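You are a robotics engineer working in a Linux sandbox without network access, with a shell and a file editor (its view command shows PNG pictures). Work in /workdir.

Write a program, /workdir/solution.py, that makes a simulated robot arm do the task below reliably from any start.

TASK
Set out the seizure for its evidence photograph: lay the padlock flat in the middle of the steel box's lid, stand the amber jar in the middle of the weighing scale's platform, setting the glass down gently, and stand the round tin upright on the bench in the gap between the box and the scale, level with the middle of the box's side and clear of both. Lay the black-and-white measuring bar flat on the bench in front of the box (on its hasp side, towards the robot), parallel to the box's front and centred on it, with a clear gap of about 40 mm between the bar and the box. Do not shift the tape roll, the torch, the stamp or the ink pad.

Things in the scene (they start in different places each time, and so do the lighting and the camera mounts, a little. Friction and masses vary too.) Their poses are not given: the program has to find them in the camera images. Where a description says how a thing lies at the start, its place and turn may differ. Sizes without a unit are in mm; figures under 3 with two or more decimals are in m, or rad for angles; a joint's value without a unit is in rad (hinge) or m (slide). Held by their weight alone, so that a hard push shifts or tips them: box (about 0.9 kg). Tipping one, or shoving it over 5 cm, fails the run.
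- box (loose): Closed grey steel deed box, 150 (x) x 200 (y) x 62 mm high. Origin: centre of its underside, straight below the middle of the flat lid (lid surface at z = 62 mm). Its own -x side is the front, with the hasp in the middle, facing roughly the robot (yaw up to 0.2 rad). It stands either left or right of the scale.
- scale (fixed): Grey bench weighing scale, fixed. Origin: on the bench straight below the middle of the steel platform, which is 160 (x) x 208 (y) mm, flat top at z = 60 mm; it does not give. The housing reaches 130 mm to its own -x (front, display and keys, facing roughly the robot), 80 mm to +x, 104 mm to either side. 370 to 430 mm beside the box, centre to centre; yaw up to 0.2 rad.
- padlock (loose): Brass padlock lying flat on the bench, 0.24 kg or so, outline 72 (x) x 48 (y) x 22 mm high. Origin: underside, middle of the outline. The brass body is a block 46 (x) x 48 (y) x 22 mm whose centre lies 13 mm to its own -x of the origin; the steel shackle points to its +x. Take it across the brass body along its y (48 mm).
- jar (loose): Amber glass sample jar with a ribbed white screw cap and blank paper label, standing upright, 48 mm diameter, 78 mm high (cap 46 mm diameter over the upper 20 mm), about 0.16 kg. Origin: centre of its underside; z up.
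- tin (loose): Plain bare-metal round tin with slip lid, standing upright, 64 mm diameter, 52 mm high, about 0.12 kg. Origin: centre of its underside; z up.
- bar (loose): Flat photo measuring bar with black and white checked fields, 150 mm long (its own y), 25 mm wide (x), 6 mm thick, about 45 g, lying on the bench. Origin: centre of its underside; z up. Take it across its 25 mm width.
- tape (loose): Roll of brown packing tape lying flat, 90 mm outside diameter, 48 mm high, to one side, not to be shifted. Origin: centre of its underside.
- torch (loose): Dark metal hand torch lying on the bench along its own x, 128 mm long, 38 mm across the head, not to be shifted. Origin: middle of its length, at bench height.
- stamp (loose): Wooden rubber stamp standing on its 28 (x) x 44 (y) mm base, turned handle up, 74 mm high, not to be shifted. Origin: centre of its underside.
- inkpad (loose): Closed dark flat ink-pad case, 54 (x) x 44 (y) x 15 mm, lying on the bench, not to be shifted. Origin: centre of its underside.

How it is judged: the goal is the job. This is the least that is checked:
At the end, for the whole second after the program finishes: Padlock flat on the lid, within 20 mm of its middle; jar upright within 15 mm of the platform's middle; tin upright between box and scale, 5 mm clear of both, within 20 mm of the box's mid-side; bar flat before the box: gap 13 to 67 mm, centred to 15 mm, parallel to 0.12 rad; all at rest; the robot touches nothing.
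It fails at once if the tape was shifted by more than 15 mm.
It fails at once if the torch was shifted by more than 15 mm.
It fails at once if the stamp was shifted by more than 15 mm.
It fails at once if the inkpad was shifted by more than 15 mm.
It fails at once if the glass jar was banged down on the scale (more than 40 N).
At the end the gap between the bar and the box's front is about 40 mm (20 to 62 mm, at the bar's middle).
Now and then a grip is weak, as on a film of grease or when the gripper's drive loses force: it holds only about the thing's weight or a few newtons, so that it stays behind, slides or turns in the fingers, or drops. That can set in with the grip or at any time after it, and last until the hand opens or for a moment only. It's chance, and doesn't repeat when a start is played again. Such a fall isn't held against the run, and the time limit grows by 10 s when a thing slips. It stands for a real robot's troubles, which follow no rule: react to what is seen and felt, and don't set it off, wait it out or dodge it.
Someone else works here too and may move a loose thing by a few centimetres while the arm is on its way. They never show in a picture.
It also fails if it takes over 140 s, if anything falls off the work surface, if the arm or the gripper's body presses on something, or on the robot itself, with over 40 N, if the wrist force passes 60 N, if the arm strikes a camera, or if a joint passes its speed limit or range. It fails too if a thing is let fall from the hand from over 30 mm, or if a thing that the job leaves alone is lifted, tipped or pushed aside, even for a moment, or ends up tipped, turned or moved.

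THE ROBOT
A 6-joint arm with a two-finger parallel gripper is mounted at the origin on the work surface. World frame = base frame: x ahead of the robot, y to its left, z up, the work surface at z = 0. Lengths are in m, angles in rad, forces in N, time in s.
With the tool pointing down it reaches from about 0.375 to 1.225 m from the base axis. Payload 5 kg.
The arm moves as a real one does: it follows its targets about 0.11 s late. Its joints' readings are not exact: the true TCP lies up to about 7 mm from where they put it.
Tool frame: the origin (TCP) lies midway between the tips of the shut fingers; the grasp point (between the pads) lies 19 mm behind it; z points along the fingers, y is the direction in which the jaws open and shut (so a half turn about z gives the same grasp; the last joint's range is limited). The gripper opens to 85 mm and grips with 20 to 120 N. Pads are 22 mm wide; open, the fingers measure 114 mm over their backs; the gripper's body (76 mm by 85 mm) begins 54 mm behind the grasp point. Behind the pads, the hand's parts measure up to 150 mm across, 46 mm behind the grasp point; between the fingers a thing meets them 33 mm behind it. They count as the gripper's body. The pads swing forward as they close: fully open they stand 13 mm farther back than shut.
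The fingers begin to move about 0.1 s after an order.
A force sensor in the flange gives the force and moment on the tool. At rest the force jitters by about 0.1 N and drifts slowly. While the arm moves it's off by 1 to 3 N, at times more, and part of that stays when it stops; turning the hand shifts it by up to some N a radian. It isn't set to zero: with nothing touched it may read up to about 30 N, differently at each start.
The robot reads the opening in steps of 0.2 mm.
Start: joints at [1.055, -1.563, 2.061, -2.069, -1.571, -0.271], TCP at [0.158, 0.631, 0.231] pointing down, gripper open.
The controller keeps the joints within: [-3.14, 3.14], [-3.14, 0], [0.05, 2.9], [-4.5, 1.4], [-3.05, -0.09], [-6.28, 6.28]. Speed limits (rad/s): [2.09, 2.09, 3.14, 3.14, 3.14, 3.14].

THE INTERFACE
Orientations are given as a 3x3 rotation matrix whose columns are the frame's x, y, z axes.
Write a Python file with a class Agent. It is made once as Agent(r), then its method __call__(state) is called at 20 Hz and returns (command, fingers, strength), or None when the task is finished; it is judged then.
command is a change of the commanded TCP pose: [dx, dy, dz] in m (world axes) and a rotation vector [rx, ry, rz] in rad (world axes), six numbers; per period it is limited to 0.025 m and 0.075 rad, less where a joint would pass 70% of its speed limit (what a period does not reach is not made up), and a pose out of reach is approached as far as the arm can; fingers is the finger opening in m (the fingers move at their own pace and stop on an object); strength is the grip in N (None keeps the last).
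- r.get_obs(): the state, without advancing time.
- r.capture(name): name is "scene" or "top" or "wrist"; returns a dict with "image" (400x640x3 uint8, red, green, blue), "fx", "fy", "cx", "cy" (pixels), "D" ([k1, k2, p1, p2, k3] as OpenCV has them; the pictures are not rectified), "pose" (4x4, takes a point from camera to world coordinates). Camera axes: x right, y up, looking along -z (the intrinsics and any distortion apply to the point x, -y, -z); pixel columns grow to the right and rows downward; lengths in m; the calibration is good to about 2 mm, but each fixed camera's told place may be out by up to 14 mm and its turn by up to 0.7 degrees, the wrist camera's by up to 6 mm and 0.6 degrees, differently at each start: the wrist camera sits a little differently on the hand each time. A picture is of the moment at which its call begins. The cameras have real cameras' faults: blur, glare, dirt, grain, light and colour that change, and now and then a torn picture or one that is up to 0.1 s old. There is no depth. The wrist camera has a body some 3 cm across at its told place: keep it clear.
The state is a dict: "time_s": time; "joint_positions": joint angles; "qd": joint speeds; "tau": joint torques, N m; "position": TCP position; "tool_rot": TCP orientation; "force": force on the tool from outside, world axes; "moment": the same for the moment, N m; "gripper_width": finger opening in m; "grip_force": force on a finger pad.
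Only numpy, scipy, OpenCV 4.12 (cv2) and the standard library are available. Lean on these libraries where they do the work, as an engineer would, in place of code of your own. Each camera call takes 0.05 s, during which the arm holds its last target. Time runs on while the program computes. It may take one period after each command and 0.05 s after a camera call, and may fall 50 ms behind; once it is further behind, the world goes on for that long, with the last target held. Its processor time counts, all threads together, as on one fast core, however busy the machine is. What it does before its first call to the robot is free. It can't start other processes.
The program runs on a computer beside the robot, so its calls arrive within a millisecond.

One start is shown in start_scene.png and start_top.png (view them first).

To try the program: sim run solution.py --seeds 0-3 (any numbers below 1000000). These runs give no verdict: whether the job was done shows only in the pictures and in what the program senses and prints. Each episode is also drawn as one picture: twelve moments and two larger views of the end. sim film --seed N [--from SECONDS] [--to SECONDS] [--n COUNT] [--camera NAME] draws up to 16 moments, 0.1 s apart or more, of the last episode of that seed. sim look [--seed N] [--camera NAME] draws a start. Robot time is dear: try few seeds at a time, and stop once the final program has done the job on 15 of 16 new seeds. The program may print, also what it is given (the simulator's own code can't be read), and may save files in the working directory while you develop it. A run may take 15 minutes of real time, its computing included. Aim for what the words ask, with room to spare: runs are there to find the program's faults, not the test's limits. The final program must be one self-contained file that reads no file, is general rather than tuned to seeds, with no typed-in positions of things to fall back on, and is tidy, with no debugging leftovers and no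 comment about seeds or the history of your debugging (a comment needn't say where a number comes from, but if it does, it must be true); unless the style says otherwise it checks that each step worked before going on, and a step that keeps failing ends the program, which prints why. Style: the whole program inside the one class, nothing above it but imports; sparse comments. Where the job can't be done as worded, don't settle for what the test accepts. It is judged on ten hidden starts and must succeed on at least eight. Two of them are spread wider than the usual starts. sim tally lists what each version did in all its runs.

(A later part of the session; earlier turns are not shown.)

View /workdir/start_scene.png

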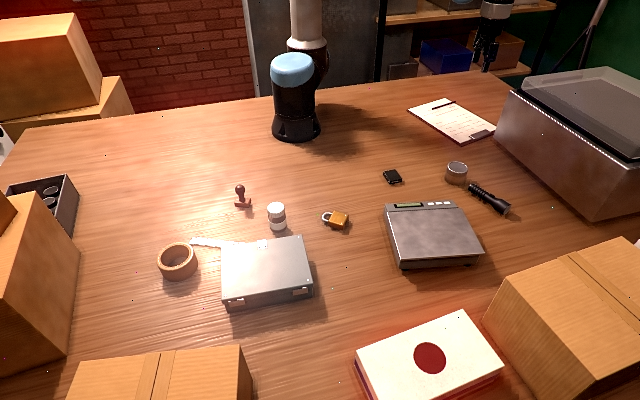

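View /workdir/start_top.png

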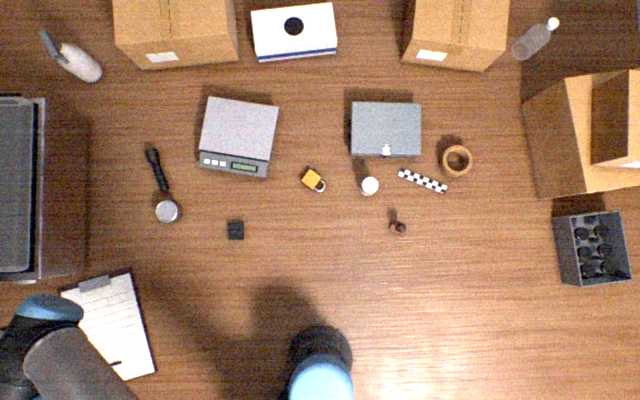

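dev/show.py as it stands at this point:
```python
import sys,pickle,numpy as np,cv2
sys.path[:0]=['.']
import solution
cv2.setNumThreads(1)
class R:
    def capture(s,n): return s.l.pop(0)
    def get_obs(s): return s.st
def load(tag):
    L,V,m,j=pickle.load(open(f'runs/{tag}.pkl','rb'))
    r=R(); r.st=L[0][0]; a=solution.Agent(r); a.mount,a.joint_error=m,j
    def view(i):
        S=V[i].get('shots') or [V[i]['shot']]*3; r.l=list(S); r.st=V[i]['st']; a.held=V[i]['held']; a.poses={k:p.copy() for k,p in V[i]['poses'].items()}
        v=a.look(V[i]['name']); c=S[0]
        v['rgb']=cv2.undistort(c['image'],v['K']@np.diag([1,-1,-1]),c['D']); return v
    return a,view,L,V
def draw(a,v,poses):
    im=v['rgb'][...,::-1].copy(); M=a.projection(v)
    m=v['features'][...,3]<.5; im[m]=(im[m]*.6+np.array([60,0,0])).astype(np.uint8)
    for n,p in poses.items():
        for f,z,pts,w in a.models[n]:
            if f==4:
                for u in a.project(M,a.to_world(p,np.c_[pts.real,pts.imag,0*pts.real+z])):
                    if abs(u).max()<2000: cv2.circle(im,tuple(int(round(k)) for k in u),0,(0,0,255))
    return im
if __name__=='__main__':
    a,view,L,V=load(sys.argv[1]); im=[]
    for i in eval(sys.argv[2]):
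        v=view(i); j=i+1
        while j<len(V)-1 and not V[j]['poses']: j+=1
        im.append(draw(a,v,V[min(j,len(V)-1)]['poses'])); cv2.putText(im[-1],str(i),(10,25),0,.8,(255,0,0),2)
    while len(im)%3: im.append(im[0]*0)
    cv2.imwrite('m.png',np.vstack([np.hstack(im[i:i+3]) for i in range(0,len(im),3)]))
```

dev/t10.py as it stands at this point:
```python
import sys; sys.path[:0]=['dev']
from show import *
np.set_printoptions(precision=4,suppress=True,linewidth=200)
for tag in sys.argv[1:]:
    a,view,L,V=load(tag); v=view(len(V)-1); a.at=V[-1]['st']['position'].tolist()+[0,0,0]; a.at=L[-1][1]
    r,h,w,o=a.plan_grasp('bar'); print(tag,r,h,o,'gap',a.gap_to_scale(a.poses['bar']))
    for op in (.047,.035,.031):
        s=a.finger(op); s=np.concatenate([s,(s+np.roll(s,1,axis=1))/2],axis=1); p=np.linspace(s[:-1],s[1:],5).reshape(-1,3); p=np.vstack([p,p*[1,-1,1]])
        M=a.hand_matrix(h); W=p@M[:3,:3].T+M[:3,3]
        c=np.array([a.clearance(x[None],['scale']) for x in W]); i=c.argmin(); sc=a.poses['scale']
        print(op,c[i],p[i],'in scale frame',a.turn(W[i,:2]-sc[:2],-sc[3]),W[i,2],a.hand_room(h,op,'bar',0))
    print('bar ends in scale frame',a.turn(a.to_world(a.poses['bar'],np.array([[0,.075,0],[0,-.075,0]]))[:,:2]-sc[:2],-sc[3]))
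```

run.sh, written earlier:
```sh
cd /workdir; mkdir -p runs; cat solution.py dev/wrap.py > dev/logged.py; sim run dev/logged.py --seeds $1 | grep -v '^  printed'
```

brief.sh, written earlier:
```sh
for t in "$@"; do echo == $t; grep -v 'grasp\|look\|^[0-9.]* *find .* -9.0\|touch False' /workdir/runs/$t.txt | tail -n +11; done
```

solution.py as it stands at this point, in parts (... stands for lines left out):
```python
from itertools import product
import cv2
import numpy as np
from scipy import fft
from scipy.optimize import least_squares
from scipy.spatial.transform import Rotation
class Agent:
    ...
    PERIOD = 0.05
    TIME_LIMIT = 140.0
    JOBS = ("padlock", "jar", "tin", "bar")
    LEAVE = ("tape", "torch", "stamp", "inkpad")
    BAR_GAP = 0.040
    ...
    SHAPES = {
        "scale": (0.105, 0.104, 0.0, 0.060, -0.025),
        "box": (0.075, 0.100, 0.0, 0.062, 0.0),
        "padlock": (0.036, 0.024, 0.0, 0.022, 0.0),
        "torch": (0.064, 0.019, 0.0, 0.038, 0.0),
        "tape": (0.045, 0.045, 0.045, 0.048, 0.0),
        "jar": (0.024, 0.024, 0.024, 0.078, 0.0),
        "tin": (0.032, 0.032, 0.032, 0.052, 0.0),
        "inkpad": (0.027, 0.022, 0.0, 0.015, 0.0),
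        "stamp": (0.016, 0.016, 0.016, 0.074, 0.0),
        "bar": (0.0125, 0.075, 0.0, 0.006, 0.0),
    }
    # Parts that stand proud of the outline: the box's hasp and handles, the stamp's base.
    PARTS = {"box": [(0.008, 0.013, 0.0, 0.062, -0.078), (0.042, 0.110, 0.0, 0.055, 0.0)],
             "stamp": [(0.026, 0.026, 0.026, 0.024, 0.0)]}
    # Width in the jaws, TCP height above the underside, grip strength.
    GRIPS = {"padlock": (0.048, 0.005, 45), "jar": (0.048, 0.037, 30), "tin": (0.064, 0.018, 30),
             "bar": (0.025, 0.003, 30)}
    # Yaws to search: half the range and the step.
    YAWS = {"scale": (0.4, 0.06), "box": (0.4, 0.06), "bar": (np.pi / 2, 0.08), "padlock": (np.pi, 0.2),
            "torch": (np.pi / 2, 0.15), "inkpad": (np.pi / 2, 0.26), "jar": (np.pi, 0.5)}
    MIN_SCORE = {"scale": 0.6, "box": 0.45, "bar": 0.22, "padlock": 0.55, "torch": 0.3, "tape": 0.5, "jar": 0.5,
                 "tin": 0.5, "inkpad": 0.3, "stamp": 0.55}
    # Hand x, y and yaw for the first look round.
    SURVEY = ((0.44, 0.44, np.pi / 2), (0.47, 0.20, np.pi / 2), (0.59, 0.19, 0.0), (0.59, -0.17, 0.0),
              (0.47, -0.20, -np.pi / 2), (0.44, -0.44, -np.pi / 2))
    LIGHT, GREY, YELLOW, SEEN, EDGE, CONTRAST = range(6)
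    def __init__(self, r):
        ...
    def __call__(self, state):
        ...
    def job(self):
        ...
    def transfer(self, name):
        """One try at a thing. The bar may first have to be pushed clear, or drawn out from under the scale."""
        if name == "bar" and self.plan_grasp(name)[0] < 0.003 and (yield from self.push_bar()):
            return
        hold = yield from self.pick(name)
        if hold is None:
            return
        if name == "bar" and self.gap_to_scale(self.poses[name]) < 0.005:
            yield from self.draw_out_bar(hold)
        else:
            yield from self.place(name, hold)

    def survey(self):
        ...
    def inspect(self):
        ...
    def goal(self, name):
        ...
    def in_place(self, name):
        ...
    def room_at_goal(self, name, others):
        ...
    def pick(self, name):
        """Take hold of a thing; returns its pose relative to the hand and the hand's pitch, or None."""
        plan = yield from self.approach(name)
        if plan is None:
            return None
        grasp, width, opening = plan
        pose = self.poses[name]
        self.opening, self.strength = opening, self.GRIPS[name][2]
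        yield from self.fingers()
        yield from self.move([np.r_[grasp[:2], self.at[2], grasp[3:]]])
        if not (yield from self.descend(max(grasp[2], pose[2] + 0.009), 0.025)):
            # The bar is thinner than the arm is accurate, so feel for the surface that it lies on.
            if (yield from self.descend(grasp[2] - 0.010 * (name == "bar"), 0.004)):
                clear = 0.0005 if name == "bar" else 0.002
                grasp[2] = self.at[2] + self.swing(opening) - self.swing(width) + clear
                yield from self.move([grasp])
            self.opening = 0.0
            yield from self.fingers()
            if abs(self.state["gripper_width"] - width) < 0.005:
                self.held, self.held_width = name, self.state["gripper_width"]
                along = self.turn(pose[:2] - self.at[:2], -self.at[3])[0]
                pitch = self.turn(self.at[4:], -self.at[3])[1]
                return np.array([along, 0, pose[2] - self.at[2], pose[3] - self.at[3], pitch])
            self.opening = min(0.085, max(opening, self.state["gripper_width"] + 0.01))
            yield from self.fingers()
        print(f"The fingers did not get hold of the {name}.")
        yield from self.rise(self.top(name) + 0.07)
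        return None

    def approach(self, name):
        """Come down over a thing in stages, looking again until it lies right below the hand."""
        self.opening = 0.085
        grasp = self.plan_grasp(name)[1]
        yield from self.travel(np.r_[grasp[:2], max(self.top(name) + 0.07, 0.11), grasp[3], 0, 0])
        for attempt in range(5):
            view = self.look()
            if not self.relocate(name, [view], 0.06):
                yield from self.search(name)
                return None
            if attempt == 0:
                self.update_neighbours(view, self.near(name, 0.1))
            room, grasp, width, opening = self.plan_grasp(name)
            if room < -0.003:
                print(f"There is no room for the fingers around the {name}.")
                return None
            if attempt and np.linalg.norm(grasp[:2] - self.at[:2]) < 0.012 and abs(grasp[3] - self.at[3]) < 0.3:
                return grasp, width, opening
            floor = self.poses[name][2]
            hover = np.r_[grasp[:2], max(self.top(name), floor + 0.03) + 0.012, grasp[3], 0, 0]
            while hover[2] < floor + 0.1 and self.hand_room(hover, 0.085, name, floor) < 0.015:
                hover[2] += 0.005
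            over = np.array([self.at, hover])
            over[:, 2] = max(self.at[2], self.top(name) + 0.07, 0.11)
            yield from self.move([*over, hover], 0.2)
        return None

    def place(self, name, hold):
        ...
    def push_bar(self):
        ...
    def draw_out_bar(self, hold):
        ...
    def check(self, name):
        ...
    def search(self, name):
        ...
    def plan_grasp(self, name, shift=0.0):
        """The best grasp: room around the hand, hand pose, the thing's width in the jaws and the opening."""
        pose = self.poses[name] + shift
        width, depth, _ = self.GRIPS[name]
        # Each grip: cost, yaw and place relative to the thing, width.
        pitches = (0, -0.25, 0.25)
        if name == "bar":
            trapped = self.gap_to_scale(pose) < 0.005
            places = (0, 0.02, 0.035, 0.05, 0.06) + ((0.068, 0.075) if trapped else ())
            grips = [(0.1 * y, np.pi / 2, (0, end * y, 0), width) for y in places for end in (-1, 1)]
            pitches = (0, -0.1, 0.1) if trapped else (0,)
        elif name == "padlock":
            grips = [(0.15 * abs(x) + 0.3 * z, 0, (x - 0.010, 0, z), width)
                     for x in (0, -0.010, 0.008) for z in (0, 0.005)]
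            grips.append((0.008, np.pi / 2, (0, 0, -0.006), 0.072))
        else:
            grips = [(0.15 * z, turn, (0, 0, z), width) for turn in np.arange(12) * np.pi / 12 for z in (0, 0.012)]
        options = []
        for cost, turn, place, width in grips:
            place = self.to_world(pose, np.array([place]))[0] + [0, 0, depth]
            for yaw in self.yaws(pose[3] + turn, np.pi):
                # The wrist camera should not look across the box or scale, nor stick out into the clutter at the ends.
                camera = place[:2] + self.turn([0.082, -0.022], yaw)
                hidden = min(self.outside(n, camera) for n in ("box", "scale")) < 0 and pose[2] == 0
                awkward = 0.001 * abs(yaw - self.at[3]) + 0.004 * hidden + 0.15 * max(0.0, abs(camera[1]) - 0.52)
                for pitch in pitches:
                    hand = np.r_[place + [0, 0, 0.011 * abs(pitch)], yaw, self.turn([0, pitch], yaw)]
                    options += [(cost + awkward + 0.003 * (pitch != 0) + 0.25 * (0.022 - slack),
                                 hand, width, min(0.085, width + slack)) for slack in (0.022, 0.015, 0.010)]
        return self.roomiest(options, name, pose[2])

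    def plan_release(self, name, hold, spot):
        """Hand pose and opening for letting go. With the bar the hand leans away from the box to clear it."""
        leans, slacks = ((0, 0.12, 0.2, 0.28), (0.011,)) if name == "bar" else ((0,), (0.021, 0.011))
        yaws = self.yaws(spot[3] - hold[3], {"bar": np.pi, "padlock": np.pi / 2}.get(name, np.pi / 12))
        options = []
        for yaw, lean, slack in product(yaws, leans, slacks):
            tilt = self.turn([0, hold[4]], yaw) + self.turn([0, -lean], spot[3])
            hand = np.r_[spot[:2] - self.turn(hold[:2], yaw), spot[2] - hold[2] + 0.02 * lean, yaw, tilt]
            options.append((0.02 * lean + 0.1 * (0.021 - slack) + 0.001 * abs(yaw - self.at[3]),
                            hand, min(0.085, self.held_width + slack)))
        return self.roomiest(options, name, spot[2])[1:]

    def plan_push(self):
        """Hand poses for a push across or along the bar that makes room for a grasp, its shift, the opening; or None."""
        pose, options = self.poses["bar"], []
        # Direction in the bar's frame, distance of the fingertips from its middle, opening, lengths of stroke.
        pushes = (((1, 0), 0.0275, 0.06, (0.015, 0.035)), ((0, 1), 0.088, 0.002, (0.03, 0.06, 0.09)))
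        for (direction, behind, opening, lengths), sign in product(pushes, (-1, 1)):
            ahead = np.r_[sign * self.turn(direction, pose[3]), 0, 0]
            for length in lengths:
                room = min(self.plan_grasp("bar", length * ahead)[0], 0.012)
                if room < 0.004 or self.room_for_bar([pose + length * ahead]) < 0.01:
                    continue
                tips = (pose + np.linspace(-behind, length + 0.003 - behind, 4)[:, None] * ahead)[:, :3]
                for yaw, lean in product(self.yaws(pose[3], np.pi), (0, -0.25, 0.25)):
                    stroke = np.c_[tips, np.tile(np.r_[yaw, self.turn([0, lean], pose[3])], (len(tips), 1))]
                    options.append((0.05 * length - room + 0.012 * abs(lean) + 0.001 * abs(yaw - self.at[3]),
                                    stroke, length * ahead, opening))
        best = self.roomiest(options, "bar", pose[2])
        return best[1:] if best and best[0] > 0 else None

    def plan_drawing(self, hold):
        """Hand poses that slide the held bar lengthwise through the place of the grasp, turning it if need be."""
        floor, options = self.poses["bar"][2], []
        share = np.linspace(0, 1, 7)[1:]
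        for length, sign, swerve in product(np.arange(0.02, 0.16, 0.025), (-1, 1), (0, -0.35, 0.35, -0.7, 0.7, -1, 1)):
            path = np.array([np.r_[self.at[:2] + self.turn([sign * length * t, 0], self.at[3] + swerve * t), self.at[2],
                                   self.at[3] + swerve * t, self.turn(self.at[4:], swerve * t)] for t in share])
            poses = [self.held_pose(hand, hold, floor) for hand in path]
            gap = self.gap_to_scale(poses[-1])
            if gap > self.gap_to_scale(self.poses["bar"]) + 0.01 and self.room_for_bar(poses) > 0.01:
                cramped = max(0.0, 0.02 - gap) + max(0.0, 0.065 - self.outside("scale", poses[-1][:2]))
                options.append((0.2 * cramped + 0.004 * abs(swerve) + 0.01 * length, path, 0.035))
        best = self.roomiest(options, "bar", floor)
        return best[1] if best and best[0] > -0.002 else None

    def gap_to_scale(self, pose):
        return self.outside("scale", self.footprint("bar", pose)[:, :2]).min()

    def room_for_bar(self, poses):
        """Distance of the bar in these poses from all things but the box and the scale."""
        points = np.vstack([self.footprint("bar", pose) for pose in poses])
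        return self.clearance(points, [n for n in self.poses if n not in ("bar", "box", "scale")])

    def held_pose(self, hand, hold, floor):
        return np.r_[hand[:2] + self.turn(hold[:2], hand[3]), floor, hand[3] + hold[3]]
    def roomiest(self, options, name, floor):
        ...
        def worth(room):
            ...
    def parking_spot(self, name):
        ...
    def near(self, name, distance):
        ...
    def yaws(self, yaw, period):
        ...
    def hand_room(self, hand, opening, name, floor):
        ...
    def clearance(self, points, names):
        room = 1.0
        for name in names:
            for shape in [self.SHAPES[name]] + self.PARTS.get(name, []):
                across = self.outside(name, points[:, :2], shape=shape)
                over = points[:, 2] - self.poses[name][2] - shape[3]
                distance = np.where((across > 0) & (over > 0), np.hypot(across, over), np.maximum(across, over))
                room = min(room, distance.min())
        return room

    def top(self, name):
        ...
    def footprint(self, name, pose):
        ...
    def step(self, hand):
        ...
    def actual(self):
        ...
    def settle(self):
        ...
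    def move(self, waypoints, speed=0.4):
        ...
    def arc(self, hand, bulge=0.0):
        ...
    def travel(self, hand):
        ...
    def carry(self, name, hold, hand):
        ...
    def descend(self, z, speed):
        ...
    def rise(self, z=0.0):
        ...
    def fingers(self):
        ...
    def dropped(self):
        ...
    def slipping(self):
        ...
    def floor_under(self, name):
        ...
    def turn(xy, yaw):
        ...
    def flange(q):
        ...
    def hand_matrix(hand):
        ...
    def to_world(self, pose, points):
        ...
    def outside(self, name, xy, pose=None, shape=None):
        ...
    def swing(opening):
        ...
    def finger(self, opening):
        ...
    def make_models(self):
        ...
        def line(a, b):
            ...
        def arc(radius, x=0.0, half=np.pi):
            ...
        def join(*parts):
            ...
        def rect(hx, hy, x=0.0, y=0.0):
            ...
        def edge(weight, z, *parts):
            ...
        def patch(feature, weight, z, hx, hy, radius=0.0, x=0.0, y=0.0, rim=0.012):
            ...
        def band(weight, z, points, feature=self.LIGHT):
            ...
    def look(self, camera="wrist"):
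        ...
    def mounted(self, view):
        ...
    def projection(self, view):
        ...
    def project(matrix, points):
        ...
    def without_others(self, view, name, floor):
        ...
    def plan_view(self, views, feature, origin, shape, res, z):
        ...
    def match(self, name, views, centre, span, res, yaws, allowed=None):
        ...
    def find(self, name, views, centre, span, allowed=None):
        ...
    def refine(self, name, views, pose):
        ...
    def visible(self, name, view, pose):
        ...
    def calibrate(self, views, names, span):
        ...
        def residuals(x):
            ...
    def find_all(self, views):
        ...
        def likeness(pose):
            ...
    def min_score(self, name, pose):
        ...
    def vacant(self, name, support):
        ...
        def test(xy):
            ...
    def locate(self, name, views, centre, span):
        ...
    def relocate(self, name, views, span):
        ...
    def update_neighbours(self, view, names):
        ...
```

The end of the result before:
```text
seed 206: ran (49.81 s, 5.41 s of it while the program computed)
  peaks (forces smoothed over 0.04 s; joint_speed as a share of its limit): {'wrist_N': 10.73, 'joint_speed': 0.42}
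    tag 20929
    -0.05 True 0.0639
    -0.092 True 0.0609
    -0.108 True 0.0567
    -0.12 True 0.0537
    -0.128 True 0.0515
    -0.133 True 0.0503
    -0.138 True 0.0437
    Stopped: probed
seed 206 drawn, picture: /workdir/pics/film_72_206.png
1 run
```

```bash
cd /workdir && cp solution.py dev/v2.py && python3 - <<'E'
s=open('solution.py').read()
old=s[s.index('    # Parts that stand proud'):s.index('    # Width in the jaws')]
s=s.replace(old,'''    # Closer shapes for the hand to clear: the box's hasp and handles, the stamp's base, the scale's sloping panel.
    SOLIDS = {"box": [SHAPES["box"], (0.008, 0.013, 0.0, 0.062, -0.078), (0.042, 0.110, 0.0, 0.055, 0.0)],
              "stamp": [SHAPES["stamp"], (0.026, 0.026, 0.026, 0.024, 0.0)],
              "scale": [(0.090, 0.104, 0.0, 0.060, -0.010), (0.010, 0.104, 0.0, 0.053, -0.110),
                        (0.005, 0.104, 0.0, 0.048, -0.125)]}
''')
s=s.replace('for shape in [self.SHAPES[name]] + self.PARTS.get(name, []):','for shape in self.SOLIDS.get(name, [self.SHAPES[name]]):')
s=s.replace('"bar": (0.025, 0.003, 30)}','"bar": (0.025, 0.0, 30)}')
old=s[s.index('        # Each grip: cost, yaw'):s.index('    def plan_release')]
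s=s.replace(old,'''        # Each grip: cost, yaw and place relative to the thing, width.
        if name == "bar":
            places = (0, 0.02, 0.035, 0.05, 0.06) + ((0.068, 0.074) if self.trapped(pose) else ())
            grips = [(0.1 * abs(y), np.pi / 2, (0, y, 0), width) for y in np.unique(np.outer(places, [-1, 1]))]
        elif name == "padlock":
            grips = [(0.15 * abs(x) + 0.3 * z, 0, (x - 0.010, 0, z), width)
                     for x in (0, -0.010, 0.008) for z in (0, 0.005)]
            grips.append((0.008, np.pi / 2, (0, 0, -0.006), 0.072))
        else:
            grips = [(0.15 * z, turn, (0, 0, z), width) for turn in np.arange(12) * np.pi / 12 for z in (0, 0.012)]
        options = []
        for cost, turn, place, width in grips:
            place = self.to_world(pose, np.array([place]))[0] + [0, 0, depth]
            awkward, yaw = min((self.awkwardness(place[:2], y, pose[2]), y) for y in self.yaws(pose[3] + turn, np.pi))
            for tilt, slack in product(self.tilts(name, pose, place[:2], yaw), (0.022, 0.015, 0.010)):
                raised = np.abs(tilt) @ [(width + slack) / 2 + 0.009, 0.011]
                options.append((cost + awkward + np.abs(tilt) @ [0.03, 0.012] + 0.25 * (0.022 - slack),
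                                np.r_[place + [0, 0, raised], yaw, self.turn(tilt, yaw)],
                                width, min(0.085, width + slack)))
        return self.roomiest(options, name, pose[2])

    def awkwardness(self, xy, yaw, floor):
        """The wrist camera should not look across the box or scale, nor stick out into the clutter at the ends."""
        camera = xy + self.turn([0.082, -0.022], yaw)
        hidden = floor == 0 and min(self.outside(n, camera) for n in ("box", "scale")) < 0
        return 0.001 * abs(yaw - self.at[3]) + 0.004 * hidden + 0.15 * max(0.0, abs(camera[1]) - 0.52)

    def tilts(self, name, pose, xy, yaw):
        """Rolls and pitches of the hand to try. The thin bar is only taken aslant to keep off the scale."""
        if name != "bar":
            return (0, 0), (0, -0.25), (0, 0.25)
        if not self.trapped(pose):
            return ((0, 0),)
        slope = np.subtract(*self.outside("scale", xy + 0.0005 * np.array([np.eye(2), -np.eye(2)]))) / 0.001
        away = self.turn(slope, np.pi / 2 - yaw)
        return [np.clip(away, -np.array(most), most) for most in ((0, 0), (0, 0.12), (0, 0.25), (0.1, 0.12))]

''')
s=s.replace('''    def gap_to_scale(self, pose):''','''    def trapped(self, pose):
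        """Whether the bar in this pose lies under the scale or too close to it to be lifted."""
        return self.gap_to_scale(pose) < 0.005

    def gap_to_scale(self, pose):''')
s=s.replace('if name == "bar" and self.gap_to_scale(self.poses[name]) < 0.005:','if name == "bar" and self.trapped(self.poses[name]):')
open('solution.py','w').write(s)
E
cat > dev/mc.py <<'E'
import sys,time; sys.path[:0]=['dev']
from show import *
from multiprocessing import Pool
a,view,L,V=load('20929'); a.at=np.array([.44,-.44,.41,-1.57,0,0])
def one(i):
    g=np.random.default_rng(i)
    while 1:
        a.poses={'scale':np.array([g.uniform(.62,.67),-.22,0,g.uniform(-.2,.2)]),'box':np.array([.65,.18,0,0]),'bar':np.array([g.uniform(.3,.54),g.uniform(-.42,0),0,g.uniform(-1.57,1.57)])}
        if a.gap_to_scale(a.poses['bar'])<.04: break
    t=time.time(); sc=a.poses['scale']; p=a.poses['bar']
    r,h,w,o=a.plan_grasp('bar'); how='grasp' if r>=.003 else None
    if not how:
        how='push' if a.plan_push() is not None else 'tight' if r>-.003 else 'FAIL'
    if how in('grasp','tight') and a.trapped(p):
        a.at=h; hold=np.array([a.turn(p[:2]-h[:2],-h[3])[0],0,0,p[3]-h[3],0])
        if a.plan_drawing(hold) is None: how+='-NODRAW'
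        a.at=np.array([.44,-.44,.41,-1.57,0,0])
    e=a.turn(a.to_world(p,np.array([[0,.075,0],[0,-.075,0]]))[:,:2]-sc[:2],-sc[3])
    return how,r,e,time.time()-t,a.trapped(p)
o=Pool(4).map(one,range(300))
import collections; print(collections.Counter((k[0],bool(k[4])) for k in o),'max t',max(k[3] for k in o))
im=np.full((900,700,3),255,np.uint8); f=lambda p:(int(600+p[0]*2000),int(450-p[1]*2000))
cv2.rectangle(im,f((-.13,.104)),f((.08,-.104)),(0,0,0),1)
for how,r,e,t,_ in o:
    if how not in('grasp',): cv2.line(im,f(e[0]),f(e[1]),{'push':(0,200,0),'tight':(255,150,0),'FAIL':(0,0,255)}.get(how,(255,0,255)),1 if how=='push' else 2)
cv2.imwrite('m.png',im)
E
python3 dev/t10.py 10411 20929 | grep gap; python3 dev/mc.py
```

View /workdir/m.png

```text
10411 0.007411590292338459 [ 0.4664 -0.1878  0.0027 -3.5924 -0.1089 -0.225 ] 0.047 gap -0.08124983810970904
Counter({('grasp', True): 151, ('grasp', False): 137, ('push', False): 4, ('FAIL', True): 3, ('push', True): 3, ('tight', True): 2}) max t 0.7411379814147949
Traceback (most recent call last):
  File "/workdir/dev/t10.py", line 6, in <module>
    r,h,w,o=a.plan_grasp('bar'); print(tag,r,h,o,'gap',a.gap_to_scale(a.poses['bar']))
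            ~~~~~~~~~~~~^^^^^^^
  File "/workdir/solution.py", line 316, in plan_grasp
    pose = self.poses[name] + shift
           ~~~~~~~~~~^^^^^^
KeyError: 'bar'
```

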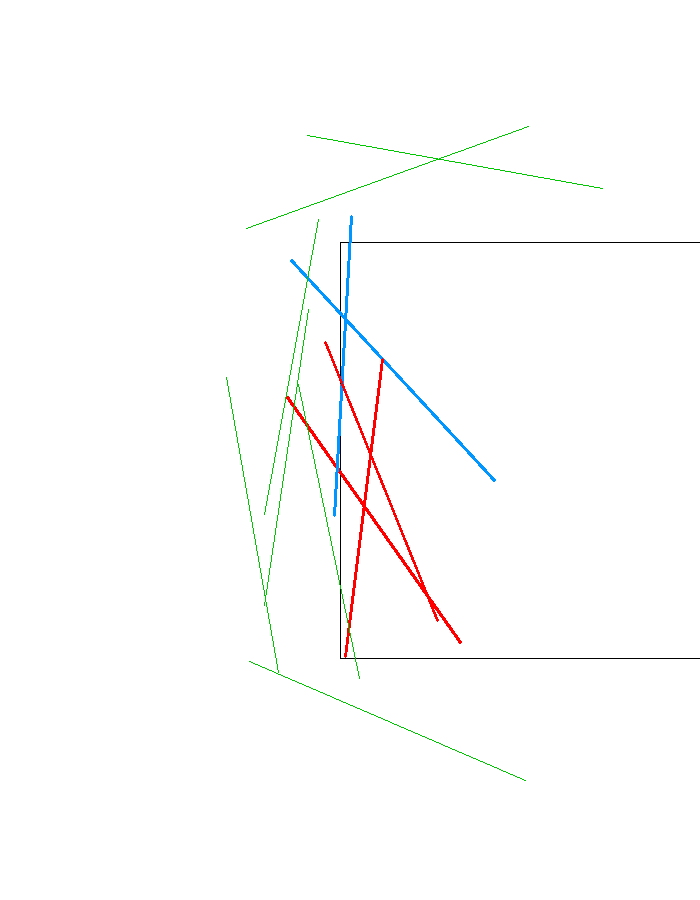

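```bash
cd /workdir && python3 - <<'E'
s=open('solution.py').read()
s=s.replace('''        grasp, width, opening = plan
        pose = self.poses[name]''','''        room, grasp, width, opening = plan
        pose = self.poses[name]''')
s=s.replace('''                return grasp, width, opening
''','''                return room, grasp, width, opening
''')
s=s.replace('''        if not (yield from self.descend(max(grasp[2], pose[2] + 0.009), 0.025)):
''','''        creep = max(grasp[2], pose[2] + 0.009) + (0.008 if room < 0.004 else 0)
        if not (yield from self.descend(creep, 0.025)):
''')
s=s.replace('''        """Hand poses for a push across or along the bar that makes room for a grasp, its shift, the opening; or None."""''','''        """A push across or along the bar that makes room for a grasp: hand poses, shift and opening; or None."""''')
s=s.replace("grasp[2] - 0.010 * (name == \"bar\")","grasp[2] - 0.009 * (name == \"bar\")")
open('solution.py','w').write(s)
E
cat > dev/force.py <<'E'
    def in_place(s,n):
        return n in ('jar','padlock','tin') or Base.in_place(s,n)
E
cat solution.py dev/wrap.py dev/force.py > dev/forced.py; sim run dev/forced.py --seeds 203,206,1001,1094 | grep -v '^  printed'; sh dev/brief.sh 10411 20929 13193 3353 | cut -c1-200
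```

```text
seed 203: ran (50.75 s, 5.3 s of it while the program computed)
  peaks (forces smoothed over 0.04 s; joint_speed as a share of its limit): {'wrist_N': 15.68, 'joint_speed': 0.5}; upsets: ['padlock was moved 23 mm at 24.7 s']
    tag 10411
    Done. Seen off their marks by: padlock 185 mm, jar 491 mm, tin 466 mm, bar 0 mm
seed 206: ran (30.47 s, 7.67 s of it while the program computed)
  peaks (forces smoothed over 0.04 s; joint_speed as a share of its limit): {'wrist_N': 18.56, 'joint_speed': 0.42}
    tag 20929
    The fingers did not get hold of the bar.
    There is no room for the fingers around the bar.
    There is no room for the fingers around the bar.
    There is no room for the fingers around the bar.
    There is no room for the fingers around the bar.
    There is no room for the fingers around the bar.
    Stopped: the bar is still not in place after six tries
seed 1001: ran (95.38 s, 5.43 s of it while the program computed)
  peaks (forces smoothed over 0.04 s; joint_speed as a share of its limit): {'wrist_N': 12.49, 'joint_speed': 0.42}
    tag 13193
    Stopped: the bar is still not in place after six tries
seed 1094: ran (76.93 s, 6.67 s of it while the program computed)
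  peaks (forces smoothed over 0.04 s; joint_speed as a share of its limit): {'wrist_N': 11.89, 'joint_speed': 0.49}; upsets: ['padlock was moved 28 mm at 14.1 s']
    tag 3353
    Stopped: the bar is still not in place after six tries
seed 203 drawn, picture: /workdir/pics/film_76_203.png
seed 206 drawn, picture: /workdir/pics/film_76_206.png
seed 1001 drawn, picture: /workdir/pics/film_76_1001.png
seed 1094 drawn, picture: /workdir/pics/film_76_1094.png
4 run
== 10411
9.40    find stamp 1.0417 [ 0.347 -0.253  0.     0.   ] d [ -93. -253.]
9.40    find bar 0.0806 [ 0.536  -0.215   0.      1.2256] d [  96. -215.]
9.40 missing [] [ 2.2    -0.2213  4.2366 -4.899   2.6345  3.5952] [ 0.      0.536   1.3574  1.819  -0.2787  0.    ]
9.40 PICK bar
15.81    find bar 0.2679 [ 0.534  -0.218   0.      1.1712] d [ 1. -1.]
15.81    find bar 0.0833 [ 0.539 -0.198  0.06   0.64 ] d [ 6. 19.]
16.89    find bar 0.2814 [ 0.533 -0.219  0.     1.136] d [-1. -1.]
16.89    find bar 0.0777 [ 0.54   -0.277   0.06    0.7488] d [  6. -59.]
22.31 descend -0.0062 0.004 touch True 0.0022
23.06 picked bar [-0.074   0.     -0.0051  4.7124  0.25  ] 0.0226 29.1426
23.06 DRAW [ 0.4659 -0.1878  0.0051 -3.5764 -0.1053 -0.2267] [ 0.4046 -0.0564  0.0051 -4.2764 -0.2266 -0.1056]
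28.57    find bar 1.0003 [ 0.4389 -0.1235  0.      0.4544] d [ 3. -0.]
28.57 PICK bar
29.57    find bar 0.9956 [ 0.4389 -0.1225  0.      0.4672] d [0. 1.]
29.57    find bar 0.0231 [ 0.4949 -0.1695  0.06   -0.7616] d [ 56. -46.]
30.70    find bar 1.0136 [ 0.4389 -0.1225  0.      0.4544] d [0. 0.]
30.70    find bar 0.0273 [ 0.4969 -0.1835  0.06    0.5472] d [ 58. -61.]
32.20    find bar 0.916 [ 0.4389 -0.1225  0.      0.4544] d [0. 0.]
32.20    find bar 0.041 [ 0.4969 -0.1105  0.06   -0.704 ] d [58. 12.]
37.19 descend -0.009 0.004 touch True 0.0001
37.94 picked bar [-0.035   0.     -0.0031  4.7124  0.    ] 0.0238 30.4367
37.94    release bar [ 0.5145  0.1585  0.0087 -1.6716 -0.0282 -0.2786] 0.0348
45.14 descend 0.0007 0.005 touch True 0.009
47.09    find box 0.5898 [ 0.6299  0.1819  0.     -0.1104] d [-15.    1.5]
47.09    find bar 0.9761 [ 0.518   0.1933  0.     -0.1184] d [0. 0.]
47.09    find bar -0.174 [0.578  0.2353 0.062  0.64  ] d [60. 42.]
49.11    find box 1.1286 [ 0.6449  0.1789  0.     -0.1104] d [ 0.  -1.5]
49.11    find padlock 1.3512 [ 0.5132  0.0503  0.     -0.336 ] d [-11.  21.]
49.11    find jar 1.2837 [ 0.4686  0.2588  0.     -0.4   ] d [-1.  1.]
49.11    find tin 1.0686 [ 0.2979 -0.3422  0.      0.    ] d [4. 6.]
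49.11    find bar 0.9101 [ 0.518   0.1933  0.     -0.1184] d [0. 0.]
49.11 END padlock [-0.1317 -0.1301 -0.062  -0.2352]
49.11 END jar [-0.1575  0.4651 -0.06   -0.3808]
49.11 END tin [-0.3277 -0.3316  0.      0.    ]
49.11 END bar [-0.      0.      0.     -0.0176]
== 20929
9.35    find stamp 0.8277 [ 0.358 -0.21   0.     0.   ] d [ -82. -210.]
9.35    find bar 0.7838 [ 0.49  -0.269  0.    -0.16 ] d [  50. -269.]
9.35 missing [] [ 2.0777 -1.944   2.5973 -3.0255  3.7421 -2.4929] [ 0.      0.6387  1.8871  2.2263 -0.1836  0.    ]
9.35 PICK bar
14.93    find bar 0.895 [ 0.4868 -0.2687  0.     -0.1472] d [-1.  0.]
14.93    find bar 0.0793 [ 0.5238 -0.2087  0.06    0.5888] d [36. 60.]
15.99    find bar 0.6316 [ 0.4868 -0.2677  0.     -0.1344] d [0. 1.]
15.99    find bar 0.048 [ 0.5148 -0.2427  0.06   -0.6688] d [28. 26.]
20.99 descend -0.0044 0.004 touch True 0.004
23.34 picked bar None 0.047 0.0
23.34 PICK bar
23.76    find bar 0.854 [ 0.4918 -0.2687  0.      0.0544] d [ 5. -1.]
23.76    find bar 0.0839 [ 0.5238 -0.2067  0.06    0.576 ] d [37. 61.]
23.76 picked bar None 0.0743 0.0
23.76 PUSH None
23.76 PICK bar
25.29    find bar 0.9621 [ 0.4918 -0.2697  0.      0.0544] d [ 0. -1.]
25.29    find bar 0.1086 [ 0.5468 -0.2407  0.06   -0.5856] d [55. 28.]
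25.29 picked bar None 0.085 0.0
25.29 PUSH None
25.29 PICK bar
26.39    find bar 0.9684 [ 0.4918 -0.2697  0.      0.0672] d [0. 0.]
26.39    find bar 0.1036 [ 0.5468 -0.2417  0.06   -0.5856] d [55. 28.]
26.39 picked bar None 0.085 0.0
26.39 PUSH None
26.39 PICK bar
27.54    find bar 0.9678 [ 0.4918 -0.2697  0.      0.0544] d [0. 0.]
27.54    find bar 0.1139 [ 0.5468 -0.2407  0.06   -0.56  ] d [55. 29.]
27.54 picked bar None 0.085 0.0
27.54 PUSH None
27.54 PICK bar
28.79    find bar 0.9671 [ 0.4918 -0.2697  0.      0.0544] d [0. 0.]
28.79    find bar 0.1141 [ 0.5468 -0.2407  0.06   -0.5856] d [55. 29.]
28.79 picked bar None 0.085 0.0
28.79 END padlock [-0.1311  0.1635 -0.062   1.1336]
28.79 END jar [-0.1942  0.169  -0.06   -0.1488]
28.79 END tin [-0.1601  0.1904  0.      0.    ]
28.79 END bar [-0.0278 -0.4051  0.      0.124 ]
== 13193
9.40    find stamp 0.97 [0.328 0.177 0.    0.   ] d [-112.  177.]
9.40    find bar 0.2566 [ 0.538  -0.281   0.      0.6944] d [  98. -281.]
9.40 missing [] [-1.9956  2.7316  1.7098  1.2839  3.4563 -6.0522] [ 0.      0.6727  1.5512  1.6612 -0.3818  0.    ]
9.40 PICK bar
14.97    find bar 0.4358 [ 0.5353 -0.2803  0.      0.72  ] d [0. 1.]
14.97    find bar 0.0424 [ 0.5243 -0.2223  0.06    0.4512] d [-11.  59.]
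15.99    find bar 0.5038 [ 0.5353 -0.2803  0.      0.72  ] d [0. 0.]
15.99    find bar 0.021 [ 0.5413 -0.2193  0.06    0.2688] d [ 6. 61.]
21.32 descend -0.0062 0.004 touch True 0.0048
21.98 picked bar [-0.074   0.     -0.0061  1.5708  0.25  ] 0.0222 29.1972
21.98 DRAW [ 0.5841 -0.3359  0.0061 -0.8508  0.188   0.1648] [ 0.7113 -0.4056  0.0061 -0.5008  0.12    0.2193]
27.33    find bar 1.0346 [ 0.6464 -0.369   0.      1.0528] d [0. 1.]
27.33 PICK bar
28.32    find bar 1.018 [ 0.6464 -0.369   0.      1.0528] d [0. 0.]
28.32    find torch 0.6324 [ 0.572 -0.457  0.     0.024] d [-8.  0.]
29.33    find bar 0.9539 [ 0.6464 -0.369   0.      1.0528] d [0. 0.]
33.85 descend -0.009 0.004 touch True 0.002
34.55 picked bar [-0.02    0.     -0.0049  1.5708  0.    ] 0.0238 29.6108
34.55    release bar [ 0.4274 -0.3699  0.0049 -0.518   0.      0.    ] 0.0348
40.80 descend -0.0031 0.005 touch True 0.004
42.50    find bar 1.0599 [ 0.411  -0.361   0.      1.0656] d [ 1. -1.]
42.50 PICK bar
43.00    find bar 1.079 [ 0.411  -0.361   0.      1.0656] d [0. 0.]
44.00    find bar 1.0496 [ 0.411  -0.361   0.      1.0656] d [0. 0.]
48.81 descend -0.009 0.004 touch True 0.0007
49.56 picked bar [ 0.      0.     -0.0036  1.5708  0.    ] 0.0238 29.2051
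49.56    release bar [ 0.41   -0.36    0.0036 -0.5052  0.      0.    ] 0.0348
53.61 descend -0.0044 0.005 touch True 0.0039
55.31    find bar 1.0786 [ 0.41   -0.36    0.      1.0656] d [0. 0.]
55.31 PICK bar
55.88    find bar 1.0788 [ 0.41   -0.36    0.      1.0656] d [0. 0.]
56.90    find bar 1.0506 [ 0.41   -0.36    0.      1.0656] d [0. 0.]
61.71 descend -0.009 0.004 touch True 0.0007
62.46 picked bar [ 0.      0.     -0.0036  1.5708  0.    ] 0.0238 29.2057
62.46    release bar [ 0.41   -0.36    0.0036 -0.5052  0.      0.    ] 0.0348
66.51 descend -0.0044 0.005 touch True 0.0039
68.21    find bar 1.0822 [ 0.41   -0.36    0.      1.0656] d [0. 0.]
68.21 PICK bar
68.78    find bar 1.0829 [ 0.41   -0.36    0.      1.0656] d [0. 0.]
69.78    find bar 1.0565 [ 0.41   -0.36    0.      1.0656] d [0. 0.]
74.59 descend -0.009 0.004 touch True 0.0007
75.29 picked bar [ 0.      0.     -0.0036  1.5708  0.    ] 0.0238 29.2011
75.29    release bar [ 0.41   -0.36    0.0036 -0.5052  0.      0.    ] 0.0348
79.34 descend -0.0044 0.005 touch True 0.0039
80.99    find bar 1.0824 [ 0.41   -0.36    0.      1.0656] d [0. 0.]
80.99 PICK bar
81.56    find bar 1.0836 [ 0.41   -0.36    0.      1.0656] d [0. 0.]
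82.51    find bar 1.0552 [ 0.41   -0.36    0.      1.0656] d [0. 0.]
87.31 descend -0.009 0.004 touch True 0.0007
88.01 picked bar [ 0.      0.     -0.0036  1.5708  0.    ] 0.0238 29.2019
88.01    release bar [ 0.41   -0.36    0.0036 -0.5052  0.      0.    ] 0.0348
92.06 descend -0.0044 0.005 touch True 0.0039
93.76    find bar 1.0786 [ 0.41   -0.36    0.      1.0656] d [0. 0.]
93.76 END padlock [-0.2656  0.0251 -0.062  -2.0432]
93.76 END jar [-0.1217  0.3109 -0.06    0.8208]
93.76 END tin [-0.2362 -0.0537  0.      0.    ]
93.76 END bar [-0.1311 -0.5462  0.      0.9264]
== 3353
9.35    find stamp 1.0325 [0.327 0.208 0.    0.   ] d [-113.  208.]
9.35    find bar 0.2205 [ 0.457 -0.183  0.     1.6  ] d [  17. -183.]
9.35 missing [] [-3.4797  1.4072  2.7299 -0.2613  0.9584 -4.3972] [ 0.      0.4112  1.0452  1.3377 -0.068   0.    ]
9.35 PICK bar
14.88    find bar 0.3541 [ 0.459  -0.182   0.      1.6256] d [ 3. -1.]
14.88    find bar 0.0962 [ 0.492  -0.118   0.06   -0.9216] d [36. 63.]
14.88    find padlock 0.6461 [ 0.4357 -0.3145  0.     -0.872 ] d [ 29. -15.]
16.04    find bar 0.3482 [ 0.459 -0.182  0.    -1.52 ] d [0. 0.]
16.04    find bar 0.0613 [ 0.457  -0.125   0.06   -1.0784] d [-2. 57.]
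21.06 descend -0.0077 0.004 touch True 0.001
21.76 picked bar [-0.074   0.     -0.0039  1.5708  0.12  ] 0.0235 29.036
21.76 DRAW [ 0.3851 -0.1858  0.0039 -3.0908  0.0061 -0.1198] [ 0.366  -0.1799  0.0039 -3.4408 -0.0354 -0.1147]
24.92    find bar 0.9582 [ 0.4367 -0.1997  0.      1.3056] d [0. 2.]
24.92    find bar -0.0979 [ 0.4967 -0.1417  0.06   -1.2   ] d [60. 60.]
24.92 PICK bar
26.00    find bar 0.9054 [ 0.4377 -0.2007  0.      1.2928] d [ 1. -1.]
26.00    find bar 0.0583 [ 0.4697 -0.1877  0.06    0.5728] d [33. 12.]
26.00    find inkpad 0.8537 [ 0.3209 -0.1588  0.     -0.1352] d [-2. -2.]
27.20    find bar 0.5898 [ 0.4377 -0.2007  0.      1.3184] d [0. 0.]
27.20    find bar 0.0342 [ 0.4297 -0.1857  0.06   -0.704 ] d [-8. 15.]
32.28 descend -0.0077 0.004 touch True 0.001
33.03 picked bar [-0.068   0.     -0.0039  4.7124  0.12  ] 0.0237 29.122
33.03 DRAW [ 0.3719 -0.1837  0.0039 -3.394  -0.03   -0.1162] None
34.98    find bar 0.9806 [ 0.4367 -0.2007  0.      1.3216] d [-1.  0.]
34.98    find bar -0.0969 [ 0.4377 -0.1437  0.06    0.48  ] d [ 0. 57.]
34.98 PICK bar
36.08    find bar 0.9324 [ 0.4377 -0.2017  0.      1.3216] d [ 1. -1.]
36.08    find bar 0.0594 [ 0.4697 -0.1887  0.06    0.624 ] d [33. 12.]
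36.08    find inkpad 0.8448 [ 0.3209 -0.1588  0.     -0.1352] d [-2. -2.]
37.22    find bar 0.6453 [ 0.4377 -0.2017  0.      1.3216] d [0. 0.]
37.22    find bar 0.0419 [ 0.4207 -0.1457  0.06   -0.0128] d [-17.  56.]
42.27 descend -0.0077 0.004 touch True 0.001
43.02 picked bar [-0.068   0.     -0.0039  4.7124  0.12  ] 0.0237 29.091
43.02 DRAW [ 0.3718 -0.1849  0.0039 -3.3908 -0.0296 -0.1163] None
45.02    find bar 0.981 [ 0.4367 -0.2017  0.      1.3344] d [-1.  0.]
45.02    find bar -0.0877 [ 0.4377 -0.1447  0.06    0.48  ] d [ 0. 57.]
45.02 PICK bar
46.14    find bar 0.9335 [ 0.4377 -0.2017  0.      1.3344] d [1. 0.]
46.14    find bar 0.0724 [ 0.4877 -0.1537  0.06   -1.0272] d [51. 48.]
46.14    find inkpad 0.8445 [ 0.3209 -0.1588  0.     -0.1352] d [-2. -2.]
47.30    find bar 0.6484 [ 0.4377 -0.2027  0.      1.3216] d [ 0. -1.]
47.30    find bar 0.048 [ 0.4187 -0.1457  0.06   -0.0384] d [-19.  56.]
52.38 descend -0.0077 0.004 touch True 0.001
53.12 picked bar [-0.068   0.     -0.0039  4.7124  0.12  ] 0.0237 29.0546
53.12 DRAW [ 0.3718 -0.1859  0.0039 -3.3908 -0.0296 -0.1163] None
55.12    find bar 0.9935 [ 0.4367 -0.2017  0.      1.3344] d [-1.  1.]
55.12    find bar -0.0874 [ 0.4377 -0.1457  0.06    0.48  ] d [ 0. 57.]
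55.12 PICK bar
56.21    find bar 0.9551 [ 0.4377 -0.2027  0.      1.3472] d [ 1. -1.]
56.21    find bar 0.072 [ 0.4877 -0.1537  0.06   -1.0272] d [51. 48.]
56.21    find inkpad 0.8445 [ 0.3209 -0.1588  0.     -0.1352] d [-2. -2.]
57.34    find bar 0.6561 [ 0.4377 -0.2027  0.      1.3472] d [0. 0.]
57.34    find bar 0.0445 [ 0.4187 -0.1457  0.06   -0.0512] d [-19.  57.]
62.42 descend -0.0077 0.004 touch True 0.001
63.12 picked bar [-0.068   0.     -0.0039  4.7124  0.12  ] 0.0237 29.104
63.12 DRAW [ 0.3714 -0.1876  0.0039 -3.3652 -0.0266 -0.117 ] None
65.12    find bar 1.0078 [ 0.4367 -0.2027  0.      1.36  ] d [-1.  0.]
65.12    find bar -0.0887 [ 0.4977 -0.1427  0.06   -1.28  ] d [60. 60.]
65.12 PICK bar
66.28    find bar 0.9583 [ 0.4377 -0.2037  0.      1.36  ] d [ 1. -1.]
66.28    find bar 0.0847 [ 0.4877 -0.1557  0.06   -1.0528] d [51. 47.]
66.28    find inkpad 0.8442 [ 0.3209 -0.1588  0.     -0.1352] d [-2. -2.]
67.46    find bar 0.6564 [ 0.4377 -0.2037  0.      1.36  ] d [0. 0.]
67.46    find bar 0.0494 [ 0.4177 -0.1457  0.06   -0.0544] d [-20.  58.]
72.54 descend -0.0077 0.004 touch True 0.001
73.29 picked bar [-0.068   0.     -0.0039  4.7124  0.12  ] 0.0237 29.0835
73.29 DRAW [ 0.3712 -0.1894  0.0039 -3.3524 -0.0251 -0.1173] None
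75.29    find bar 0.9974 [ 0.4377 -0.2037  0.      1.3728] d [ 0. -0.]
75.29    find bar -0.0781 [ 0.4977 -0.1437  0.06   -1.28  ] d [60. 60.]
75.29 END padlock [-0.1421 -0.6194 -0.062  -1.0208]
75.29 END jar [-0.1072  0.2241 -0.06    0.3112]
75.29 END tin [-0.2485  0.3208  0.      0.    ]
75.29 END bar [-0.014  -0.4897  0.      1.224 ]
```

```bash
cd /workdir && python3 - <<'E'
s=open('solution.py').read()
old=s[s.index('            for tilt, slack in product(self.tilts'):s.index('        return self.roomiest(options, name, pose[2])\n\n    def awkw')]
s=s.replace(old,'''            for pitch, slack in product(pitches, (0.022, 0.015, 0.010)):
                hand = np.r_[place + [0, 0, 0.011 * abs(pitch)], yaw, self.turn([0, pitch], yaw)]
                options.append((cost + awkward + 0.012 * abs(pitch) + 0.25 * (0.022 - slack),
                                hand, width, min(0.085, width + slack)))
''')
old=s[s.index('    def tilts(self'):s.index('    def plan_release')]
s=s.replace(old,'')
s=s.replace('''        # Each grip: cost, yaw and place relative to the thing, width.
        if name == "bar":
            places = (0, 0.02, 0.035, 0.05, 0.06) + ((0.068, 0.074) if self.trapped(pose) else ())
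''','''        pitches = (0, -0.25, 0.25)
        # Each grip: cost, yaw and place relative to the thing, width.
        if name == "bar":
            places = (0, 0.02, 0.035, 0.05, 0.06) + ((0.068, 0.074) if self.trapped(pose) else ())
            pitches = (0, -0.12, 0.12, -0.25, 0.25) if self.trapped(pose) else (0,)
''')
old=s[s.index('    def plan_drawing'):s.index('    def trapped')]
s=s.replace(old,'''    def plan_drawing(self, hold):
        """Hand poses that slide the held bar out from under the scale, lengthwise if there is room; or None."""
        floor, options = self.poses["bar"][2], []
        start = self.gap_to_scale(self.poses["bar"])
        share = np.linspace(0, 1, 7)[1:]
        for length, heading, swerve in product(np.arange(0.02, 0.16, 0.03), np.arange(8) * np.pi / 4,
                                               (0, -0.35, 0.35, -0.7, 0.7, -1, 1)):
            path = np.array([np.r_[self.at[:2] + self.turn([length * t, 0], self.at[3] + heading + swerve * t),
                                   self.at[2], self.at[3] + swerve * t, self.turn(self.at[4:], swerve * t)]
                             for t in share])
            poses = [self.held_pose(hand, hold, floor) for hand in path]
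            gap = self.gap_to_scale(poses[-1])
            if gap > start + 0.01 and self.gap_to_scale(poses[1]) > start and self.room_for_bar(poses) > 0.01:
                cramped = max(0.0, 0.02 - gap) + max(0.0, 0.065 - self.outside("scale", poses[-1][:2]))
                sideways = abs(swerve) + abs(np.sin(heading))
                options.append((0.3 * cramped + 0.004 * sideways + 0.01 * length, path, 0.035))
        best = self.roomiest(options, "bar", floor)
        return best[1] if best and best[0] > -0.002 else None

''')
open('solution.py','w').write(s)
E
python3 dev/mc.py
cat > dev/t11.py <<'E'
import sys,time; sys.path[:0]=['dev']
from show import *
np.set_printoptions(precision=4,suppress=True,linewidth=200)
a,view,L,V=load('3353')
for i in (8,12):
  for drop in ([],['padlock','jar','tin']):
    view(i); a.poses={k:v for k,v in V[i+1]['poses'].items() if k not in drop}; a.poses['bar']=V[i]['poses']['bar']; a.at=np.array([.39,-.18,.1,-3.1,0,0])
    r,h,w,o=a.plan_grasp('bar'); a.at=h; p=a.poses['bar']
    hold=np.array([a.turn(p[:2]-h[:2],-h[3])[0],0,0,p[3]-h[3],0]); t=time.time(); d=a.plan_drawing(hold)
    print(r,h,None if d is None else (d[-1],a.gap_to_scale(a.held_pose(d[-1],hold,0))),time.time()-t)
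print(a.poses)
a,view,L,V=load('20929')
for i in (8,len(V)-1):
  for drop in ([],['padlock','jar','tin']):
    view(i); a.poses={k:v for k,v in V[i]['poses'].items() if k not in drop}; a.at=np.array([.47,-.3,.1,-1.6,0,0]);t=time.time()
    print(a.gap_to_scale(a.poses['bar']),a.plan_grasp('bar'),a.plan_push(),time.time()-t)
E
python3 dev/t11.py
```

View /workdir/m.png

```text
Counter({('grasp', True): 146, ('grasp', False): 137, ('push', True): 7, ('push', False): 4, ('tight', True): 3, ('FAIL', True): 3}) max t 1.1078829765319824
0.01267288182903176 [ 0.3851 -0.1861  0.0013 -3.0868  0.0066 -0.1198] (array([ 0.3317, -0.2456,  0.0013, -3.0868,  0.0066, -0.1198]), np.float64(0.030295759434808542)) 0.35235047340393066
0.01267288182903176 [ 0.3851 -0.1861  0.0013 -3.0868  0.0066 -0.1198] (array([ 0.3895, -0.2659,  0.0013, -3.0868,  0.0066, -0.1198]), np.float64(0.04166070712235857)) 0.3887345790863037
0.015548524215715849 [ 0.3719 -0.1837  0.0013 -3.394  -0.03   -0.1162] (array([ 0.3669, -0.2031,  0.0013, -3.394 , -0.03  , -0.1162]), np.float64(0.016813704689947667)) 0.29267406463623047
0.015548524215715849 [ 0.3719 -0.1837  0.0013 -3.394  -0.03   -0.1162] (array([ 0.3519, -0.2612,  0.0013, -3.394 , -0.03  , -0.1162]), np.float64(0.07656056219784062)) 0.3192775249481201
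{'scale': array([ 0.5483, -0.0996,  0.    , -0.1512]), 'box': array([0.5778, 0.3049, 0.    , 0.1488]), 'torch': array([ 0.501, -0.495,  0.   , -0.546]), 'tape': array([0.495 , 0.4776, 0.    , 0.    ]), 'inkpad': array([ 0.3229, -0.1568,  0.    , -0.1352]), 'stamp': array([0.325, 0.209, 0.   , 0.   ]), 'bar': array([ 0.4377, -0.2007,  0.    ,  1.3184])}
-0.004326753190262642 (np.float64(0.002868002692903704), array([ 0.4759, -0.3419,  0.0027, -1.718 ,  0.2473, -0.0367]), 0.025, 0.047) None 1.0795741081237793
-0.004326753190262642 (np.float64(0.002868002692903704), array([ 0.4759, -0.3419,  0.0027, -1.718 ,  0.2473, -0.0367]), 0.025, 0.047) (array([[ 0.4739, -0.3557,  0.    , -0.1472,  0.    ,  0.    ],
       [ 0.4755, -0.3448,  0.    , -0.1472,  0.    ,  0.    ],
       [ 0.4771, -0.3339,  0.    , -0.1472,  0.    ,  0.    ],
       [ 0.4787, -0.3231,  0.    , -0.1472,  0.    ,  0.    ]]), array([0.0044, 0.0297, 0.    , 0.    ]), 0.002) 0.6199855804443359
0.003081147104701573 (np.float64(-0.00977279322108302), array([ 0.4918, -0.2697,  0.    , -1.5164,  0.    ,  0.    ]), 0.025, 0.047) None 0.7207450866699219
0.003081147104701573 (np.float64(-0.00977279322108302), array([ 0.4918, -0.2697,  0.    , -1.5164,  0.    ,  0.    ]), 0.025, 0.047) (array([[ 0.4966, -0.3575,  0.    , -3.0872,  0.0136, -0.2496],
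       [ 0.496 , -0.3465,  0.    , -3.0872,  0.0136, -0.2496],
       [ 0.4954, -0.3356,  0.    , -3.0872,  0.0136, -0.2496],
       [ 0.4948, -0.3246,  0.    , -3.0872,  0.0136, -0.2496]]), array([-0.0016,  0.03  ,  0.    ,  0.    ]), 0.002) 0.5408182144165039
```

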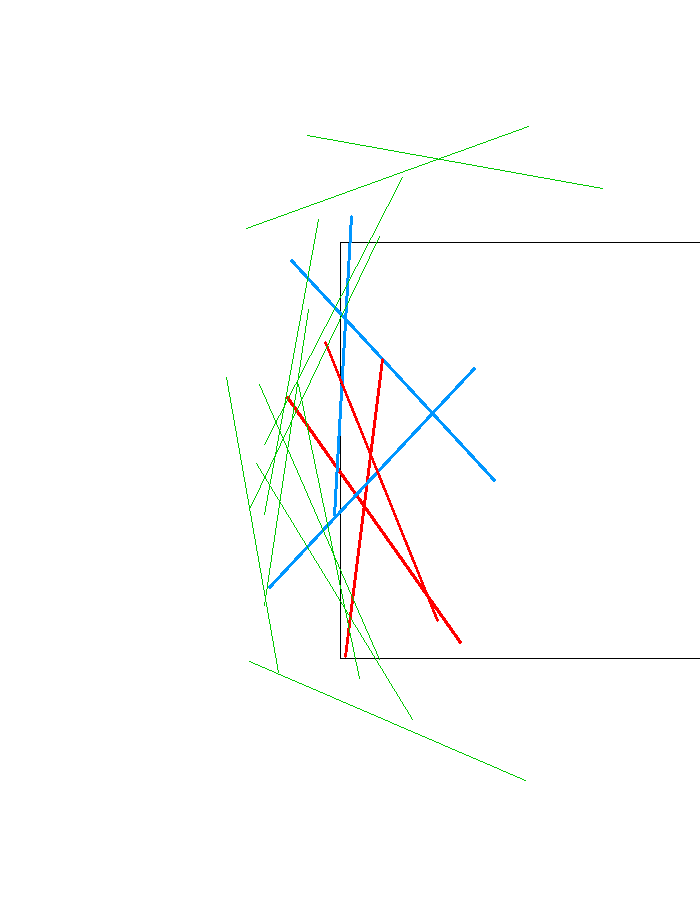

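```bash
cd /workdir && python3 - <<'E'
s=open('solution.py').read()
old=s[s.index('                room = min(self.plan_grasp("bar", length * ahead)'):s.index('                tips = (pose + np.linspace')]
s=s.replace(old,'''                end = pose + length * ahead
                deeper = self.gap_to_scale(end) < min(self.gap_to_scale(pose), -0.005) - 0.002
                if deeper or self.room_for_bar([end]) < 0.01:
                    continue
                room = min(self.plan_grasp("bar", length * ahead)[0], 0.012)
                if room < 0.004:
                    continue
''')
s=s.replace('self.plan_grasp(name)[0] < 0.003 and','self.plan_grasp(name)[0] < 0.002 and')
open('solution.py','w').write(s)
E
python3 dev/mc.py; sh dev/run.sh 206,1094,1001,1027,1098,1046
```

```text
Counter({('grasp', True): 146, ('grasp', False): 137, ('push', True): 7, ('push', False): 4, ('tight', True): 3, ('FAIL', True): 3}) max t 0.8983657360076904
seed 206: ran (99.96 s, 6.51 s of it while the program computed)
  peaks (forces smoothed over 0.04 s; joint_speed as a share of its limit): {'wrist_N': 19.6, 'joint_speed': 0.45}; upsets: ['padlock was moved 22 mm at 15.4 s']
    tag 20929
    Done. Seen off their marks by: padlock 1 mm, jar 3 mm, tin 1 mm, bar 1 mm
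seed 1094: ran (90.99 s, 5.84 s of it while the program computed)
  peaks (forces smoothed over 0.04 s; joint_speed as a share of its limit): {'wrist_N': 14.44, 'joint_speed': 0.67}; upsets: ['padlock was moved 28 mm at 14.3 s']
    tag 3353
    Done. Seen off their marks by: padlock 1 mm, jar 3 mm, tin 0 mm, bar 1 mm
seed 1001: ran (88.47 s, 6.12 s of it while the program computed)
  peaks (forces smoothed over 0.04 s; joint_speed as a share of its limit): {'wrist_N': 15.11, 'joint_speed': 0.45}; upsets: ['padlock was moved 31 mm at 15.4 s']
    tag 13193
    Done. Seen off their marks by: padlock 1 mm, jar 2 mm, tin 1 mm, bar 1 mm
seed 1027: ran (102.25 s, 6.4 s of it while the program computed)
  peaks (forces smoothed over 0.04 s; joint_speed as a share of its limit): {'wrist_N': 11.04, 'joint_speed': 0.47}; upsets: ['padlock was moved 24 mm at 15.4 s']
    tag 2709
    Done. Seen off their marks by: padlock 4 mm, jar 3 mm, tin 4 mm, bar 2 mm
seed 1098: ran (108.16 s, 7.06 s of it while the program computed)
  peaks (forces smoothed over 0.04 s; joint_speed as a share of its limit): {'wrist_N': 17.64, 'joint_speed': 0.58}; upsets: ['padlock was moved 23 mm at 15.9 s']
    tag 2619
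    The bar is not held firmly and will be taken afresh.
    Done. Seen off their marks by: padlock 3 mm, jar 2 mm, tin 3 mm, bar 3 mm
seed 1046: ran (96.52 s, 7.08 s of it while the program computed)
  peaks (forces smoothed over 0.04 s; joint_speed as a share of its limit): {'wrist_N': 15.37, 'joint_speed': 0.52}
    tag 17677
    The jar is not held firmly and will be taken afresh.
    Done. Seen off their marks by: padlock 2 mm, jar 1 mm, tin 2 mm, bar 1 mm
seed 206 drawn, picture: /workdir/pics/film_82_206.png
seed 1001 drawn, picture: /workdir/pics/film_82_1001.png
seed 1027 drawn, picture: /workdir/pics/film_82_1027.png
seed 1046 drawn, picture: /workdir/pics/film_82_1046.png
seed 1094 drawn, picture: /workdir/pics/film_82_1094.png
seed 1098 drawn, picture: /workdir/pics/film_82_1098.png
6 run
```

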